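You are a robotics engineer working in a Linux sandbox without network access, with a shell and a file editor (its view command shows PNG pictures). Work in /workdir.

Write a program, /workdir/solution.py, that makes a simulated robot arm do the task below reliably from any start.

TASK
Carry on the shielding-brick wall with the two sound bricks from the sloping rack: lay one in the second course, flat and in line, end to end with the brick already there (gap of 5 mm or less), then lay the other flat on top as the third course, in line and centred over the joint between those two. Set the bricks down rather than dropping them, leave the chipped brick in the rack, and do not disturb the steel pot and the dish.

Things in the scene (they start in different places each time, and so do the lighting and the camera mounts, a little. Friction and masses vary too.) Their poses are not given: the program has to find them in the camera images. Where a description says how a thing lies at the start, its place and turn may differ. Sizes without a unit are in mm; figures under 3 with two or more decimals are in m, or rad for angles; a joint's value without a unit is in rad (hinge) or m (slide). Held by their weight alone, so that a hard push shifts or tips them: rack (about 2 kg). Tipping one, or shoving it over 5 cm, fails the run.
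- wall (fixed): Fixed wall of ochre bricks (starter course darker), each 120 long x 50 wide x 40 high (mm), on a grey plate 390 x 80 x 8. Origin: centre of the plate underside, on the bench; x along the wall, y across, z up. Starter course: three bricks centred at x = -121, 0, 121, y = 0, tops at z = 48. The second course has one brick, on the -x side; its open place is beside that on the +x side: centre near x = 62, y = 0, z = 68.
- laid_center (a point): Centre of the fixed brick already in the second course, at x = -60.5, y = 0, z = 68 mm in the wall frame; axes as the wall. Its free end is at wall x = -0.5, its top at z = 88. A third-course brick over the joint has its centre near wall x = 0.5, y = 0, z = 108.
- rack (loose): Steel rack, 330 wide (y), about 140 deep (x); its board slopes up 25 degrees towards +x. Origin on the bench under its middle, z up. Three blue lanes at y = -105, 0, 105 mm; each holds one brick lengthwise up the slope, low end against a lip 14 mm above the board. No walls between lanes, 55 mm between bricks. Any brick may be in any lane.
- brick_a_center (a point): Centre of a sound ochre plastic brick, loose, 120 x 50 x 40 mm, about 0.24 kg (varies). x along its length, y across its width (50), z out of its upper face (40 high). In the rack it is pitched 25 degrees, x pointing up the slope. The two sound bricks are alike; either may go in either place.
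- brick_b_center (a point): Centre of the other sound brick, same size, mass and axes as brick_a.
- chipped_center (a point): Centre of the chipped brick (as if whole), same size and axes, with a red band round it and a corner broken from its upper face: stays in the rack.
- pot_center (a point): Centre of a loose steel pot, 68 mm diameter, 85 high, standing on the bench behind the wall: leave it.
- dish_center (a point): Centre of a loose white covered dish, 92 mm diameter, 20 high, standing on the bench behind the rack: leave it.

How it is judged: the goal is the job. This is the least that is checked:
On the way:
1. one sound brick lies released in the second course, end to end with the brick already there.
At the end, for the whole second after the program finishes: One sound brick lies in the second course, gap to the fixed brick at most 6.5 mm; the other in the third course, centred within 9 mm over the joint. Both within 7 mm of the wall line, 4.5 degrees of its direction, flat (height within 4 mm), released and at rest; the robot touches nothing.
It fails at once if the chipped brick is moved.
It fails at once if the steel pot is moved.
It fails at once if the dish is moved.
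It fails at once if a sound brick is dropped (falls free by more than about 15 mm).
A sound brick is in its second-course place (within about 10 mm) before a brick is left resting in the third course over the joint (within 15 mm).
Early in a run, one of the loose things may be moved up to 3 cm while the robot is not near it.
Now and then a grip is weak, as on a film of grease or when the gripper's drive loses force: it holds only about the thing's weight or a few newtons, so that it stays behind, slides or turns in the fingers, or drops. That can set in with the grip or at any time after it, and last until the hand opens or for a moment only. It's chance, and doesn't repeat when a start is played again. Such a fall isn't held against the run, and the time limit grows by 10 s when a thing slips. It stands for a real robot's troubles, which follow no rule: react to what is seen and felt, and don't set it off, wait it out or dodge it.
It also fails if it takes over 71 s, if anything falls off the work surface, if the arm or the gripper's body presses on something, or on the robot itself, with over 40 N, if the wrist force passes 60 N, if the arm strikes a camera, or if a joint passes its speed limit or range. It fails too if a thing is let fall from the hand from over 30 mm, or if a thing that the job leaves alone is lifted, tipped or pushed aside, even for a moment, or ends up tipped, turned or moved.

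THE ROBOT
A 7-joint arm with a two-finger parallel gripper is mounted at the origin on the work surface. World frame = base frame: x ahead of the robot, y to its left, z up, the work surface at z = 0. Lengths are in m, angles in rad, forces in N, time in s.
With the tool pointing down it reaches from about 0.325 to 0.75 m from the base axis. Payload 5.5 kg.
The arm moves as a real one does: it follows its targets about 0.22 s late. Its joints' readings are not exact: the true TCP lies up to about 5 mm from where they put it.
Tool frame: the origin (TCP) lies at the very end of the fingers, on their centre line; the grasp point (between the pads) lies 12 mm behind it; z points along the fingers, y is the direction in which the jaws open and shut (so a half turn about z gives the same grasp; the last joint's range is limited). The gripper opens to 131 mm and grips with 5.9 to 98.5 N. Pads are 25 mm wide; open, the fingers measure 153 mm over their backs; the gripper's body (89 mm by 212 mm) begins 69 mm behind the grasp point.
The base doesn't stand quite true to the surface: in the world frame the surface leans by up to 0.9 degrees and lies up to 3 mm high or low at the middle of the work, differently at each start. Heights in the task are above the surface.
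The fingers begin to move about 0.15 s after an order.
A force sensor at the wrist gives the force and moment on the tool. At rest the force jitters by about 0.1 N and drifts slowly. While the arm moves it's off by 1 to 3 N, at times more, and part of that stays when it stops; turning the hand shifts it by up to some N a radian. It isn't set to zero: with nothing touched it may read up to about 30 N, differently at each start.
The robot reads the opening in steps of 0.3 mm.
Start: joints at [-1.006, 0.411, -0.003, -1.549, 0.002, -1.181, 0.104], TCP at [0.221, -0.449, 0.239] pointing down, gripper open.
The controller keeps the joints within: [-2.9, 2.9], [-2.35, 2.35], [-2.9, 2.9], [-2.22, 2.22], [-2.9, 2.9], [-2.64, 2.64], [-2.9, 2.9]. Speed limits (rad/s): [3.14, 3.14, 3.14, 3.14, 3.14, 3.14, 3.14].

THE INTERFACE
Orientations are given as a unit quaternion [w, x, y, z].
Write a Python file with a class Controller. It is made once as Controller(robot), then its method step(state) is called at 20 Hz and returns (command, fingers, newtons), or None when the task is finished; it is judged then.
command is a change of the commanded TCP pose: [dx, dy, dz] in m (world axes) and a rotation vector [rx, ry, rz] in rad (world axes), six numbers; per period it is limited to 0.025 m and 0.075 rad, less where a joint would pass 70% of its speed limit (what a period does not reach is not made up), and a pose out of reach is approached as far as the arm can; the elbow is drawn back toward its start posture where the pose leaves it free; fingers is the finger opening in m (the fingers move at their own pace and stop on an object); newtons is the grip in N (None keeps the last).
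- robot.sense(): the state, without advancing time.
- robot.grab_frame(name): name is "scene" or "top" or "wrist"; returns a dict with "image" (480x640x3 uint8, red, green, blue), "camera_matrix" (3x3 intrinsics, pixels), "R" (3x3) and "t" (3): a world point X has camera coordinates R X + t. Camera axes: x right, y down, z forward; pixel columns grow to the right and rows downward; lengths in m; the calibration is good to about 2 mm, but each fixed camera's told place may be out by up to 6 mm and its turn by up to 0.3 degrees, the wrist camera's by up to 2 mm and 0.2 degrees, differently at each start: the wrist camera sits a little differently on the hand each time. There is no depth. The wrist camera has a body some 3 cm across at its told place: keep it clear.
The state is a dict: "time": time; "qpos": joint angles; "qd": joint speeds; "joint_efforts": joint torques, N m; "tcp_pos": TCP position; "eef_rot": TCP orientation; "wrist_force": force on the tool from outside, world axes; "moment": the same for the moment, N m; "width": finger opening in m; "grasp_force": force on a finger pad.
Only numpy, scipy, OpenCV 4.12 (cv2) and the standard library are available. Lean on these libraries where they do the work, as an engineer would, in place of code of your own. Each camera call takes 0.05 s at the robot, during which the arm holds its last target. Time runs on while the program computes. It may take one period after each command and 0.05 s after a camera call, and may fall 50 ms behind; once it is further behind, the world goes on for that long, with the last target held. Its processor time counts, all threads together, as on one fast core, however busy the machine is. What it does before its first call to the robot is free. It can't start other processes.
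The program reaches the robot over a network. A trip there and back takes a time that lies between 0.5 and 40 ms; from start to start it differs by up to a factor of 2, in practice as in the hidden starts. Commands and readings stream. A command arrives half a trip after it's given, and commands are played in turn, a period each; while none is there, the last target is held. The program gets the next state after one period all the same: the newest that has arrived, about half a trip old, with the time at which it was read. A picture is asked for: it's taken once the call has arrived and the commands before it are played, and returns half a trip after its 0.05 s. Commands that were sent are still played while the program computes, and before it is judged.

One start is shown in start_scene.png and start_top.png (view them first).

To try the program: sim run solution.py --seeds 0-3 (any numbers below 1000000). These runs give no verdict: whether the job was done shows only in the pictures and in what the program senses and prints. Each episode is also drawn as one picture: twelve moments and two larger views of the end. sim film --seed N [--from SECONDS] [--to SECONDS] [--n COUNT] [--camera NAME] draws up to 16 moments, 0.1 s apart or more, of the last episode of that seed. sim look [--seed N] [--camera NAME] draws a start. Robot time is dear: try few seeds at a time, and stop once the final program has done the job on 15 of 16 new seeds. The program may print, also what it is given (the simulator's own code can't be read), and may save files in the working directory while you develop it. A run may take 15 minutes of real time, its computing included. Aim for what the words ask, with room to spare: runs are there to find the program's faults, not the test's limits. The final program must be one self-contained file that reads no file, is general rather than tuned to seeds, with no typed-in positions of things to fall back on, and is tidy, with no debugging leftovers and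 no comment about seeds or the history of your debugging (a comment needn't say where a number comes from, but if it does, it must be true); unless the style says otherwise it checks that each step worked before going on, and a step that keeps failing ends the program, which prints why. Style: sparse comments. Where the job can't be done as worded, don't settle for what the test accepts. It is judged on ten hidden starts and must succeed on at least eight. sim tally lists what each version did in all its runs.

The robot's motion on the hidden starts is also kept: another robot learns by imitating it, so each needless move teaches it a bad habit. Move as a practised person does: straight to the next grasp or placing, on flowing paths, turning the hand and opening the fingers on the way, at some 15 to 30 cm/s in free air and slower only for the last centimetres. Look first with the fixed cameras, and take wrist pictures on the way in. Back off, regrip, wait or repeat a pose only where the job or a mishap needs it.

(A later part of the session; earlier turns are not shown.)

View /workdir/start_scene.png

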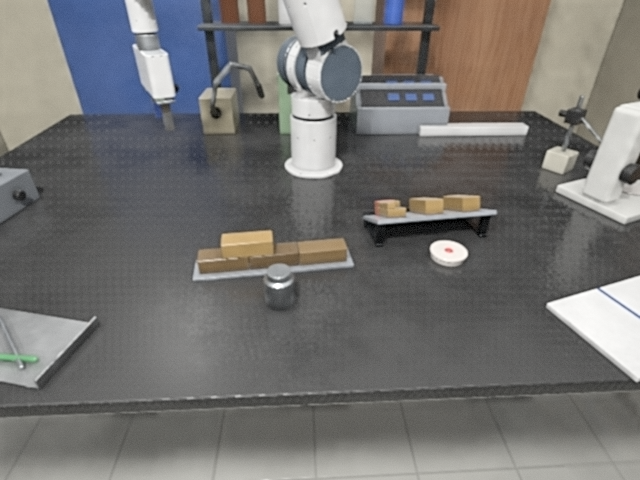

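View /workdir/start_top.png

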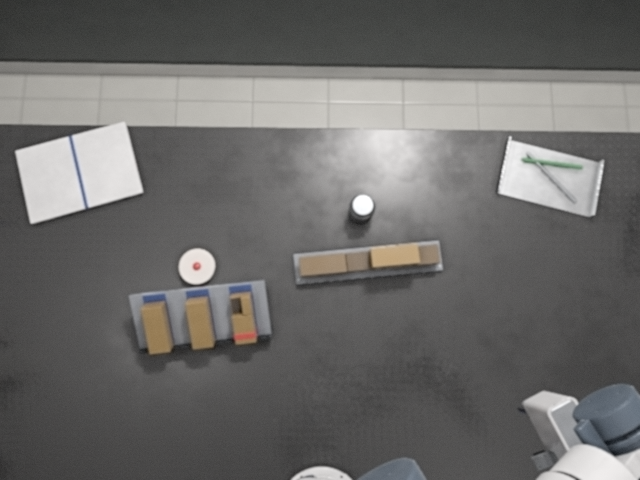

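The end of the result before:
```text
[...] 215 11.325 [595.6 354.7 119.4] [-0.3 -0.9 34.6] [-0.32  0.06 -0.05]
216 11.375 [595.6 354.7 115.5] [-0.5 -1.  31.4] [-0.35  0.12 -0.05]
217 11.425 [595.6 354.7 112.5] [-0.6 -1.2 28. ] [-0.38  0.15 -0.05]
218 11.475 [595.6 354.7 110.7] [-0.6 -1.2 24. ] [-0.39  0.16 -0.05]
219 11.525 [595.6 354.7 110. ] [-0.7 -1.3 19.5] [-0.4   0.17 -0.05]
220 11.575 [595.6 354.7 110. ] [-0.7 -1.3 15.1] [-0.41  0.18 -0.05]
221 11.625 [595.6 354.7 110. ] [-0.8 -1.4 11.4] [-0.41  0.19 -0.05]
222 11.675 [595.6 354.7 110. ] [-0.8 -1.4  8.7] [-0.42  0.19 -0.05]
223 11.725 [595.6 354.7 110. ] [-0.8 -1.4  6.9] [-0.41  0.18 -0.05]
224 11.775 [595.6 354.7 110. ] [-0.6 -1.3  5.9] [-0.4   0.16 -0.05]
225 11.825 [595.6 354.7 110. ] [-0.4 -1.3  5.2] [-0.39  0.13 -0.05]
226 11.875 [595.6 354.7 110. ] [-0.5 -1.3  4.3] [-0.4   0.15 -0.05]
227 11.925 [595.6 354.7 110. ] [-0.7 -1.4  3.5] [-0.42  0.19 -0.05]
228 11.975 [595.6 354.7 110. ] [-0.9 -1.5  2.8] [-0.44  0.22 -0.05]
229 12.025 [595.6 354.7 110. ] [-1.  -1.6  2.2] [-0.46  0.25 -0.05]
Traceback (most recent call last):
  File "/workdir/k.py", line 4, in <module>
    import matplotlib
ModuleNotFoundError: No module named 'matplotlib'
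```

```bash
cd /workdir; cat > v4.py <<'E'
import pickle,cv2,numpy as np
np.set_printoptions(linewidth=220)
L=[]
for fn in ('d/q-214.pkl','d/q294.pkl'):
    log,fr=pickle.load(open(fn,'rb'))
    a=fr[6][3]['image'][100:260,180:480];b=fr[12][3]['image'][70:230,230:530]
    L.append(cv2.resize(np.hstack([a,b]),None,fx=3,fy=3,interpolation=cv2.INTER_NEAREST)[...,::-1])
    print(fr[6][3]['image'][200,440:460].T)
    print(fr[12][3]['image'][108:130,380].T)
cv2.imwrite('T.png',np.vstack(L))
# lag model
from scipy.optimize import least_squares
for fn in ('d/q-214.pkl','d/q294.pkl'):
    g=pickle.load(open(fn,'rb'))[0]
    t=np.array([l[0]['time'] for l in g]);p=np.array([l[1] for l in g]);a=np.array([l[0]['tcp_pos'] for l in g])
    def res(x):
        tt=np.arange(0,t[-1]+.01,.005);u=np.stack([np.interp(tt-x[0],t,p[:,i]) for i in range(3)],1)
        m=u[0].copy();n=m.copy();o=[]
        for v in u: m+=(v-m)*(1-np.exp(-.005/x[1]));n+=(m-n)*(1-np.exp(-.005/x[2]));o.append(n.copy())
        o=np.array(o);r=np.stack([np.interp(t,tt,o[:,i]) for i in range(3)],1)+x[3:]-a
        return r[20:].ravel()*1000
    s=least_squares(res,[.1,.1,.05,0,0,0],x_scale=.01);print(s.x,s.fun.std(),abs(s.fun).max())
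E
python3 v4.py
```

View /workdir/T.png

```text
[[139 139 138 137 137 133 132 117  93  78  76  75  75  76  76  75  78  77  77  74]
 [117 117 116 115 116 113 113 102  81  70  70  71  72  73  73  71  75  74  74  71]
 [ 88  88  87  86  87  86  90  83  67  61  65  68  70  71  72  70  74  73  72  70]]
[[143 145 145 144 144 145 146 146 144 144 146 142 138 135 135 138 140 141 141 142 144 142]
 [140 142 142 141 141 142 143 144 141 141 143 139 135 132 132 135 137 138 138 139 141 139]
 [133 135 135 133 134 135 136 136 134 134 136 132 128 125 125 128 131 131 131 133 135 133]]
[[ 84  86  84  86  88  92  90  91  88  89  94  99  98  93  96  95  95  96  97 101]
 [ 84  86  84  85  87  91  90  90  87  89  93  98  97  92  95  94  94  95  96 100]
 [ 82  84  82  83  85  90  88  88  85  86  91  96  95  90  93  92  92  93  94  98]]
[[139 137 136 134 135 135 136 135 134 136 132 131 134 132 136 136 134 136 126 104  81  72]
 [133 131 130 128 129 130 130 130 128 130 127 126 128 126 130 130 128 130 121 100  78  70]
 [129 127 126 124 125 125 125 125 124 126 122 121 124 122 126 125 124 127 118  97  76  68]]
[ 0.11000003  0.10946304  0.04600037  0.00145617 -0.00405302  0.00629722] 1.1937806241532314 3.6343424105066413
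[ 1.35394924e-01  1.34173370e-01  8.40787014e-04 -5.33077371e-05 -1.01094373e-03  4.22290374e-03] 1.3293606070978992 4.67405550561073
scipy/optimize/_lsq/trf.py:527: RuntimeWarning: overflow encountered in dot
  cost_new = 0.5 * np.dot(f_new, f_new)
/workdir/v4.py:19: RuntimeWarning: overflow encountered in add
  for v in u: m+=(v-m)*(1-np.exp(-.005/x[1]));n+=(m-n)*(1-np.exp(-.005/x[2]));o.append(n.copy())
/workdir/v4.py:19: RuntimeWarning: overflow encountered in multiply
  for v in u: m+=(v-m)*(1-np.exp(-.005/x[1]));n+=(m-n)*(1-np.exp(-.005/x[2]));o.append(n.copy())
```

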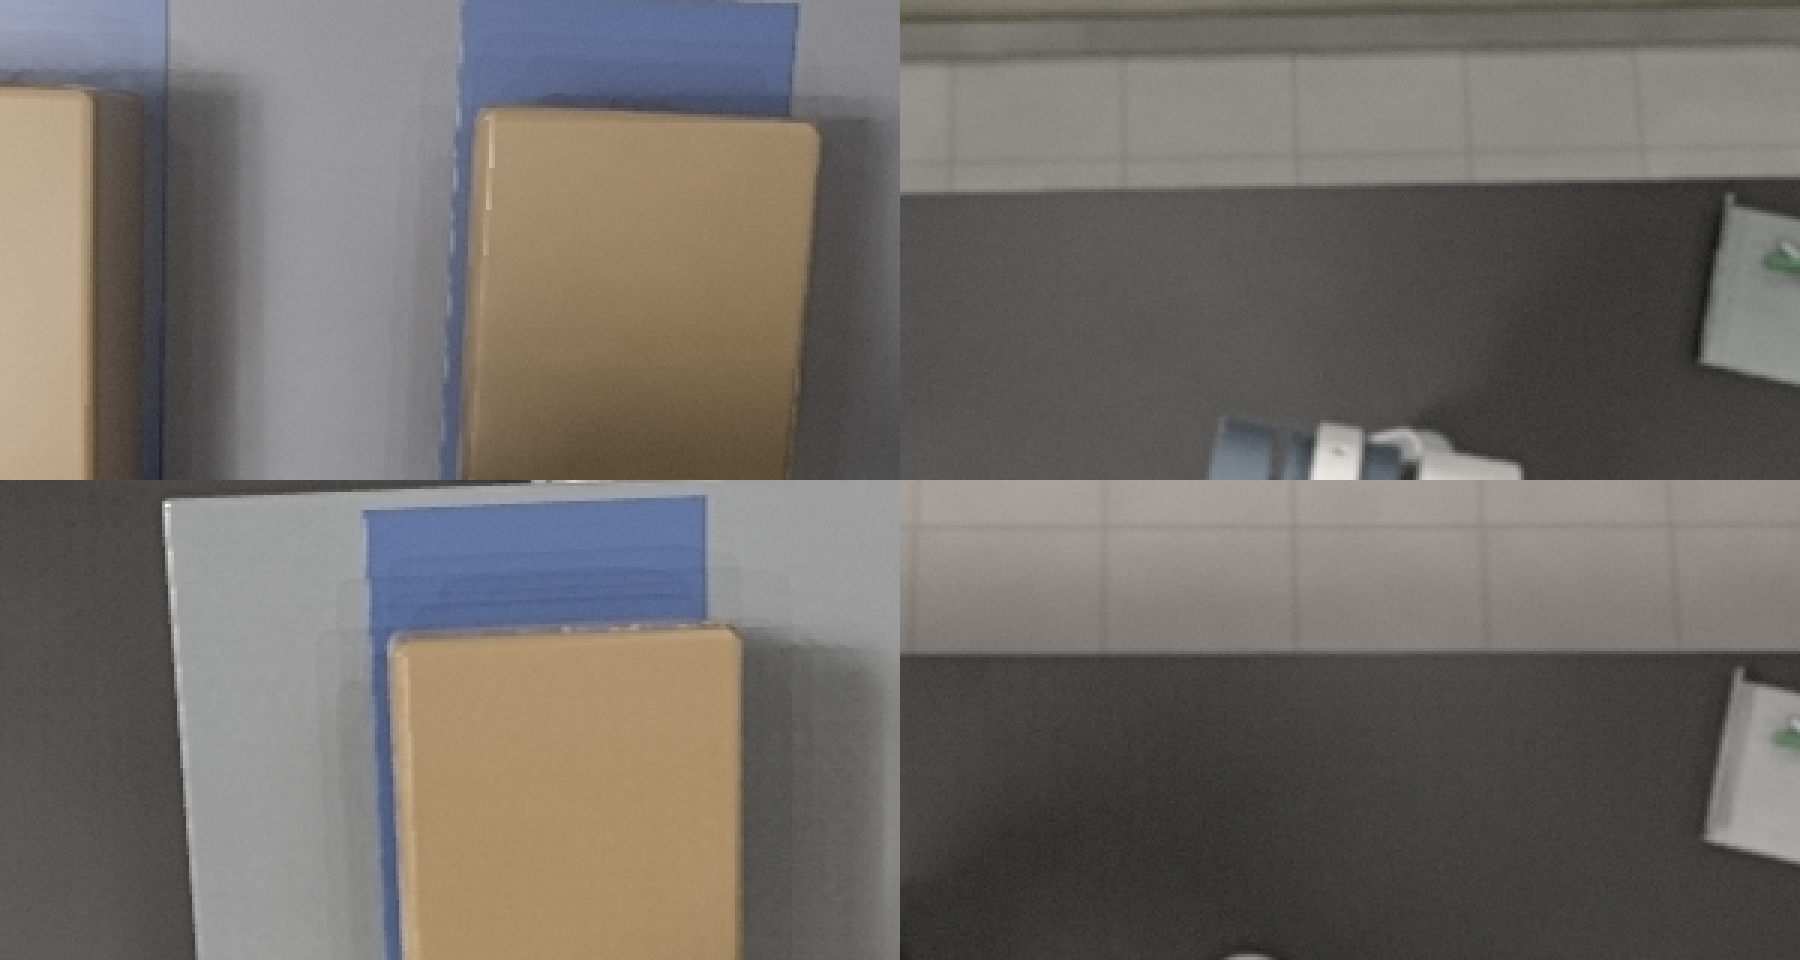

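```bash
cd /workdir; cat > vis.py <<'E'
"""Lays the two sound bricks from the sloping rack in the second and third course of the wall."""
import itertools

import cv2
import numpy as np
from scipy.spatial.transform import Rotation

cv2.setNumThreads(1)

UP = np.array([0.0, 0.0, 1.0])
HALF = np.array([0.060, 0.025, 0.020])
BEVEL = 0.0015
SLOPE = np.radians(25)
RACK_HEIGHT = 0.068  # of a brick's centre in its lane
LAID_END = -0.0005


def pose(position=(0, 0, 0), yaw=0.0, pitch=0.0, roll=0.0):
    T = np.eye(4)
    T[:3, :3] = Rotation.from_euler("ZYX", [yaw, pitch, roll]).as_matrix()
    T[:3, 3] = position
    return T


def inverse(T):
    return np.linalg.inv(T)


def apply(T, points):
    return points @ T[:3, :3].T + T[:3, 3]


def displaced(T, twist):
    """T shifted by twist[:3] and turned about its own origin by twist[3:], in world axes."""
    out = T.copy()
    out[:3, 3] += twist[:3]
    out[:3, :3] = cv2.Rodrigues(np.asarray(twist[3:], float))[0] @ T[:3, :3]
    return out


def difference(A, B):
    """The twist that takes B to A."""
    return np.r_[A[:3, 3] - B[:3, 3], Rotation.from_matrix(A[:3, :3] @ B[:3, :3].T).as_rotvec()]


def heading(T):
    return np.arctan2(T[1, 0], T[0, 0])


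def unit(v):
    return v / np.linalg.norm(v, axis=-1, keepdims=True)


def spread(xy, z, tilt, yaw):
    """Covariance of a pose from standard deviations in mm and degrees."""
    return np.diag(np.r_[np.array([xy, xy, z]) / 1000, np.radians([tilt, tilt, yaw])] ** 2)


class Shape:
    """Boxes (centre, half sizes, is ochre), with points sampled along their bevelled edges."""

    def __init__(self, *boxes):
        self.boxes = [(np.array(c, float), np.array(h, float), ochre) for c, h, ochre in boxes]
        rows = []
        for centre, half, ochre in self.boxes:
            radius = BEVEL if ochre else 0.0
            for k, a, b in itertools.product(range(3), (-1, 1), (-1, 1)):
                along, n1, n2 = np.roll(np.eye(3), -k, axis=0) * [[1], [a], [b]]
                middle = centre + (n1 + n2) * (half - radius)
                for s in np.linspace(0.004 - half[k], half[k] - 0.004, int(half[k] / 0.0021)):
                    rows.append(np.r_[middle + s * along, along, n1, n2, radius, ochre])
        rows = np.array(rows)
        self.core, self.along, self.n1, self.n2 = np.split(rows[:, :12], 4, axis=1)
        self.radius, self.ochre = rows[:, 12:13], rows[:, 13] > 0


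BRICK = Shape(((0, 0, 0), HALF, True))
WALL = Shape(((0, 0, 0.028), (0.181, 0.025, 0.020), True),
             ((-0.0605, 0, 0.068), HALF, True),
             ((0, 0, 0.004), (0.195, 0.040, 0.004), False))


class Body:
    def __init__(self, shape, T, cov):
        self.shape, self.T, self.cov = shape, T, cov

    def solids(self, margin=0.0):
        return [(self.T, c, h + margin, ochre) for c, h, ochre in self.shape.boxes]


def hand_solids(T, width):
    boxes = [((0, 0, -0.125), (0.047, 0.110, 0.046))]
    for side in (-1, 1):
        boxes.append(((0, side * (width / 2 + 0.008), -0.040), (0.016, 0.010, 0.043)))
        boxes.append(((0, side * (width / 2 + 0.035), -0.076), (0.036, 0.030, 0.008)))
    return [(T, np.array(c), np.array(h), False) for c, h in boxes]


def trace(eye, points, solids):
    """For the rays from eye to points: which are blocked, and which run on into something ochre."""
    blocked, backed = np.zeros((2, len(points)), bool)
    for T, centre, half, ochre in solids:
        start = (eye - T[:3, 3]) @ T[:3, :3] - centre
        rays = (points - eye) @ T[:3, :3] + 1e-12
        a, b = (-half - start) / rays, (half - start) / rays
        enter, leave = np.minimum(a, b).max(1), np.maximum(a, b).min(1)
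        hit = (enter < leave) & (enter > 0)
        blocked |= hit & (enter < 1)
        backed |= hit & ochre
    return blocked, backed


class Picture:
    def __init__(self, frame):
        self.K, self.R, self.t = (np.asarray(frame[k], float) for k in ("camera_matrix", "R", "t"))
        self.eye = -self.R.T @ self.t
        self.T = np.eye(4)
        self.T[:3, :3], self.T[:3, 3] = self.R.T, self.eye
        r, g, b = cv2.split(cv2.GaussianBlur(frame["image"].astype(np.float32), (5, 5), 0.7))
        self.warmth, self.redness = r - b, r - 2 * g + b
        self.luma = 0.3 * r + 0.59 * g + 0.11 * b
        self.ochre = np.clip((self.warmth / (r + b + 30) - 0.04) / 0.08, 0, 1)

    def project(self, points):
        q = (points @ self.R.T + self.t) @ self.K.T
        depth = np.maximum(q[:, 2], 1e-3)
        return q[:, :2] / depth[:, None], depth

    def on_level(self, pixels, z):
        rays = np.c_[pixels, np.ones(len(pixels))] @ np.linalg.inv(self.K).T @ self.R
        return self.eye + rays * (z - self.eye[2]) / rays[:, 2:]

    def edges(self, shape, T, solids):
        """Visible edge points, their pixels, outward image normals, and which part ochre from other colours."""
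        view = unit(apply(inverse(T), self.eye) - shape.core)
        f1, f2 = (view * shape.n1).sum(1), (view * shape.n2).sum(1)
        outline = (f1 > 0) != (f2 > 0)
        keep = outline | (np.minimum(f1, f2) > 0.12)
        corner = unit(shape.n1 + shape.n2)
        across = unit(np.cross(shape.along, view))
        across *= np.where((across * corner).sum(1) < 0, -1, 1)[:, None]
        points = apply(T, (shape.core + shape.radius * np.where(outline[:, None], across, corner))[keep])
        across = across[keep] @ T[:3, :3].T
        pixels, depth = self.project(points)
        own = [(T, c, h - BEVEL, ochre) for c, h, ochre in shape.boxes]
        blocked = trace(self.eye, points, own + solids)[0]
        backed = trace(self.eye, points + 0.003 * across, own + solids)[1]
        seen = ~blocked & (pixels > 5).all(1) & (pixels < np.array(self.luma.shape[::-1]) - 6).all(1)
        tangent = unit(self.project(points + 0.001 * shape.along[keep] @ T[:3, :3].T)[0] - pixels + 1e-9)
        normals = tangent[:, ::-1] * [1, -1]
        normals *= np.sign(((self.project(points + 0.001 * across)[0] - pixels) * normals).sum(1))[:, None]
        clear = (outline & shape.ochre)[keep] & ~backed
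        return points[seen], pixels[seen], normals[seen], depth[seen], clear[seen]

    def match(self, shape, T, solids, reach, fine):
        """Seeks each edge point within reach. Returns Jacobian rows, offsets (pixels) and weights."""
        points, pixels, normals, depth, clear = self.edges(shape, T, solids)
        if not fine:
            points, pixels, normals, depth, clear = (a[clear] for a in (points, pixels, normals, depth, clear))
        if not len(points):
            return np.zeros((0, 6)), np.zeros(0), np.zeros(0)
        scale = self.K[0, 0] / depth
        span = max(3, int(reach * np.median(scale)))
        steps = np.arange(-span - 1, span + 2)
        grid = (pixels[:, None] + steps[:, None] * normals[:, None]).astype(np.float32)
        sideways = (2 * normals[:, None, ::-1] * [1, -1]).astype(np.float32)

        def fall(image):
            profile = sum(cv2.remap(image, grid + k * sideways, None, cv2.INTER_LINEAR,
                                    borderMode=cv2.BORDER_REPLICATE) for k in (-1, 0, 1)) / 3
            return profile[:, :-2] - profile[:, 2:]

        if fine:
            warmth = fall(self.warmth)
            warmth[clear] = np.maximum(warmth[clear], 0)
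            strength = np.hypot(fall(self.luma) * np.where(clear, 0.35, 1)[:, None], warmth) / 12
        else:
            strength = fall(self.ochre) / 0.3
        best = (strength * (1 - 0.4 * (steps[1:-1] / span) ** 2)).argmax(1)
        inner = np.clip(best, 1, 2 * span - 1)
        before, peak, after = (strength[np.arange(len(best)), inner + k] for k in (-1, 0, 1))
        offset = inner - span + np.clip(0.5 * (after - before) / np.maximum(2 * peak - before - after, 1e-3), -1, 1)
        weight = np.clip(1.4 * peak - 0.4, 0, 1) * (best == inner)
        slant = ((pixels - self.K[:2, 2]) / self.K[0, 0] * normals).sum(1)
        pull = scale[:, None] * np.c_[normals, -slant] @ self.R
        return np.c_[pull, np.cross(points - T[:3, 3], pull)], offset, weight


def fit(body, pictures, solids, reach):
    """Fits the body's edges to the pictures, its pose and covariance being the prior.

    Returns the fitted body and the share of its visible edges that were found.
    """
    T, prior = body.T, np.linalg.inv(body.cov)
    stages = [(r, False) for r in (reach, reach / 2, reach / 4) if r > 0.0035] + [(0.003, True), (0.002, True)]
    for r, fine in stages:
        J, offset, weight = map(np.concatenate, zip(*(p.match(body.shape, T, solids, r, fine) for p in pictures)))
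        if len(offset) < 12:
            return body, 0.0
        away, twist = difference(T, body.T), np.zeros(6)
        floor = 0.8 if fine else 2.0
        for tolerance in np.geomspace(max(floor, np.abs(offset).max()), floor, 6):
            w = weight / (1 + ((offset - J @ twist) / tolerance) ** 2) ** 2 / (2.0 * floor) ** 2
            information = J.T @ (J * w[:, None]) + prior
            twist = np.linalg.solve(information, J.T @ (w * offset) - prior @ away)
        T = displaced(T, twist)
    found = np.mean((np.abs(offset - J @ twist) < 1.5) & (weight > 0.1))
    return Body(body.shape, T, np.linalg.inv(information)), found


def blobs(picture, mask, z):
    """Patches of the mask within the arm's reach, as (pose, length, width, redness)."""
    out = []
    for contour in cv2.findContours(mask.astype(np.uint8), cv2.RETR_EXTERNAL, cv2.CHAIN_APPROX_NONE)[0]:
        if cv2.contourArea(contour) < 150:
            continue
        points = picture.on_level(contour[:, 0].astype(float), z)
        (x, y), (length, width), angle = cv2.minAreaRect(points[:, :2].astype(np.float32))
        if length < width:
            length, width, angle = width, length, angle + 90
        if x > 0.15 and np.hypot(x, y) < 0.88:
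            inside = cv2.drawContours(np.zeros(mask.shape, np.uint8), [contour], 0, 1, -1) > 0
            out.append((pose((x, y, z), np.radians(angle)), length, width, np.percentile(picture.redness[inside], 96)))
    return out
E
cat > dbg.py <<'E'
import pickle,cv2,numpy as np
from scipy.spatial.transform import Rotation
np.set_printoptions(precision=2,suppress=True,linewidth=200)
def show(T): return np.r_[T[:3,3]*1000,Rotation.from_matrix(T[:3,:3]).as_euler('ZYX',degrees=True)]
def draw(im,pic,b,solids):
    _,px,n,_,c=pic.edges(b.shape,b.T,solids)
    for p,k in zip(px,c): cv2.circle(im,tuple(int(round(v*8)) for v in p),6,(0,255,0) if k else (0,0,255),-1,cv2.LINE_AA,3)
def sheet(L,fn='T.png',n=3):
    L=L+[L[0]*0]*(-len(L)%n);cv2.imwrite(fn,np.vstack([np.hstack(L[i:i+n]) for i in range(0,len(L),n)]))
E
cat > t1.py <<'E'
from vis import *
from dbg import *
import time
L=[]
for fn in ('d/q-214.pkl','d/q294.pkl'):
    log,fr=pickle.load(open(fn,'rb'))
    top=Picture(fr[0][3]);B=blobs(top,top.warmth>22,.07)
    w=[b for b in B if b[1]>.3][0][0];w[2,3]=0
    c=[fit(Body(WALL,w@pose(yaw=a),spread(10,2,.4,3)),[top],[],.015) for a in (0,np.pi)]
    print([(show(b.T),q) for b,q in c]);wall=max(c,key=lambda a:a[1])[0]
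    bs=[]
    for b in sorted([b for b in B if .1<b[1]<.2],key=lambda b:b[3])[:2]:
        y=heading(b[0]);y=(y+np.pi/2)%np.pi-np.pi/2
        b,q=fit(Body(BRICK,pose(b[0][:3,3],y,-SLOPE),spread(10,2,.4,3)),[top],[],.015);print(show(b.T),q);bs.append(b)
    for tag,n,a,f,_ in fr[2:]:
        if n!='wrist':continue
        t0=time.process_time();pic=Picture(f);im=f['image'][...,::-1].copy()
        H=pic.T@inverse(M) if 'M' in dir() else None
        if H is None:
            s=fr[5][2];H=np.eye(4);H[:3,:3]=Rotation.from_quat(s['eef_rot'],scalar_first=True).as_matrix();H[:3,3]=s['tcp_pos']
            M=inverse(H)@Picture(fr[5][3]).T;H=pic.T@inverse(M)
        so=hand_solids(H,.085)
        for nm,b,cov,r in (('b',bs[0],spread(15,6,1.5,4),.045),('w',wall,spread(6,3,.5,.7),.016)):
            b2,q=fit(Body(b.shape,b.T,cov),[pic],so,r)
            if q>0: print(tag,nm,show(b2.T),round(q,2),np.sqrt(np.diag(b2.cov))*([1000]*3+[57]*3),round(time.process_time()-t0,3));draw(im,pic,b2,so)
        L.append(im)
sheet([L[i] for i in(0,3,5,7,8,9,10,13,15,17,18,19)])
E
OPENBLAS_NUM_THREADS=1 python3 t1.py
```

View /workdir/T.png

```text
[(array([ 575.7 , -219.8 ,   -0.82,  101.52,   -0.06,    0.36]), np.float64(0.8830409356725146)), (array([ 575.24, -220.08,   -0.92,  -78.64,    0.13,    0.11]), np.float64(0.7852882703777336))]
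[511.85 152.41  69.72  15.6  -25.     0.13] 0.8691588785046729
[477.82 250.32  70.03  16.12 -24.99   0.09] 0.5902777777777778
mov b [517.6  150.19  68.42  15.34 -24.47   0.46] 0.95 [0.73 0.64 1.27 0.57 0.94 0.42] 0.019
mov w [ 577.37 -224.81   -4.27  101.15   -0.14    0.93] 0.76 [0.6  0.34 1.51 0.34 0.34 0.18] 0.033
mov b [518.09 149.68  65.7   15.72 -25.07   1.47] 1.0 [1.56 0.84 2.77 0.81 1.32 0.55] 0.013
mov w [ 576.32 -225.11   -1.51  101.47    0.03    0.76] 0.87 [1.59 0.87 2.58 0.36 0.38 0.42] 0.027
mov b [517.43 147.82  66.05  15.58 -24.96   0.2 ] 1.0 [1.1  0.55 1.78 1.47 1.44 0.84] 0.013
b12 b [515.6  147.38  68.78  15.57 -25.19  -0.15] 1.0 [1.9  0.39 4.03 1.11 0.96 0.79] 0.01
b6 b [515.9  147.32  68.66  15.44 -25.29  -0.1 ] 1.0 [1.64 0.45 3.43 1.2  0.87 0.86] 0.012
bv b [514.72 147.67  68.02  15.7  -23.6   -0.  ] 1.0 [0.39 0.43 3.5  0.99 0.64 0.6 ] 0.011
mov w [ 578.3  -223.39   -4.18  101.28    0.05    0.97] 0.84 [0.38 0.3  1.34 0.43 0.28 0.15] 0.018
mov w [ 580.78 -224.07   -2.58  101.19   -0.06    0.97] 0.78 [0.25 0.49 1.19 0.36 0.25 0.14] 0.016
w20 w [ 582.09 -225.04   -3.01  101.27   -0.06    0.69] 0.99 [0.18 0.5  1.03 0.42 0.19 0.14] 0.016
w11 w [ 580.26 -217.26   -2.42  101.13   -0.04    0.71] 0.85 [0.19 0.74 0.81 0.46 0.19 0.19] 0.017
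[(array([581.46, 299.94,   0.73,  77.68,  -0.22,   0.3 ]), np.float64(0.837890625)), (array([ 581.25,  299.8 ,    0.65, -102.38,    0.23,   -0.05]), np.float64(0.6594911937377691))]
[502.91 -42.62  69.86   8.29 -24.98  -0.08] 0.9813084112149533
[ 519.87 -146.83   69.77    8.22  -24.98   -0.09] 0.9065420560747663
mov b [498.12 -36.91  67.01   8.8  -24.45   0.92] 1.0 [0.93 0.52 1.64 0.49 0.99 0.36] 0.01
mov b [496.63 -39.3   68.55   8.93 -25.02  -0.15] 1.0 [1.09 0.63 1.86 1.46 1.44 0.84] 0.01
mov w [573.35 303.74  -0.03  77.47  -0.48   0.26] 0.98 [1.42 1.02 2.16 0.38 0.35 0.39] 0.023
mov b [496.18 -40.32  67.1    9.04 -24.86  -0.54] 1.0 [0.87 0.41 1.88 1.14 0.77 0.87] 0.012
mov w [572.64 302.57   0.03  77.46  -0.37   0.35] 0.93 [0.78 0.76 1.62 0.38 0.29 0.26] 0.025
b12 b [494.77 -40.33  69.53   8.95 -24.47  -0.37] 1.0 [0.82 0.54 1.89 0.86 0.94 0.63] 0.012
b12 w [572.51 302.25  -0.14  77.46  -0.35   0.35] 0.94 [0.7  0.7  1.55 0.37 0.26 0.24] 0.025
b6 b [494.35 -40.83  70.6    9.2  -23.96  -0.11] 1.0 [0.63 0.59 1.54 0.77 0.93 0.67] 0.011
b6 w [572.77 302.52   0.18  77.5   -0.45   0.34] 0.99 [1.24 1.04 2.46 0.36 0.32 0.32] 0.023
bv b [493.92 -40.05  69.27   9.   -23.94   0.62] 1.0 [0.35 0.7  1.94 0.92 0.69 0.59] 0.011
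bv w [571.21 302.23   0.74  77.64  -0.15   0.17] 0.72 [0.65 0.59 1.6  0.38 0.34 0.26] 0.024
mov b [504.97 -42.21  69.14   8.89 -24.83  -0.6 ] 1.0 [14.02  2.58  5.64  0.9   1.47  0.96] 0.013
mov w [566.54 301.81   1.21  77.25  -0.23   0.3 ] 0.59 [1.29 0.39 2.95 0.41 0.49 0.45] 0.025
mov w [571.44 299.88   0.87  77.72  -0.29   0.17] 0.74 [0.34 0.51 1.61 0.3  0.22 0.15] 0.017
w20 w [573.61 313.2   -2.63  77.05  -0.17   0.61] 0.69 [0.37 1.17 1.61 0.47 0.23 0.19] 0.018
w11 w [575.32 314.83   2.26  77.58  -0.1    0.17] 0.53 [0.32 1.2  1.04 0.45 0.29 0.22] 0.017
```

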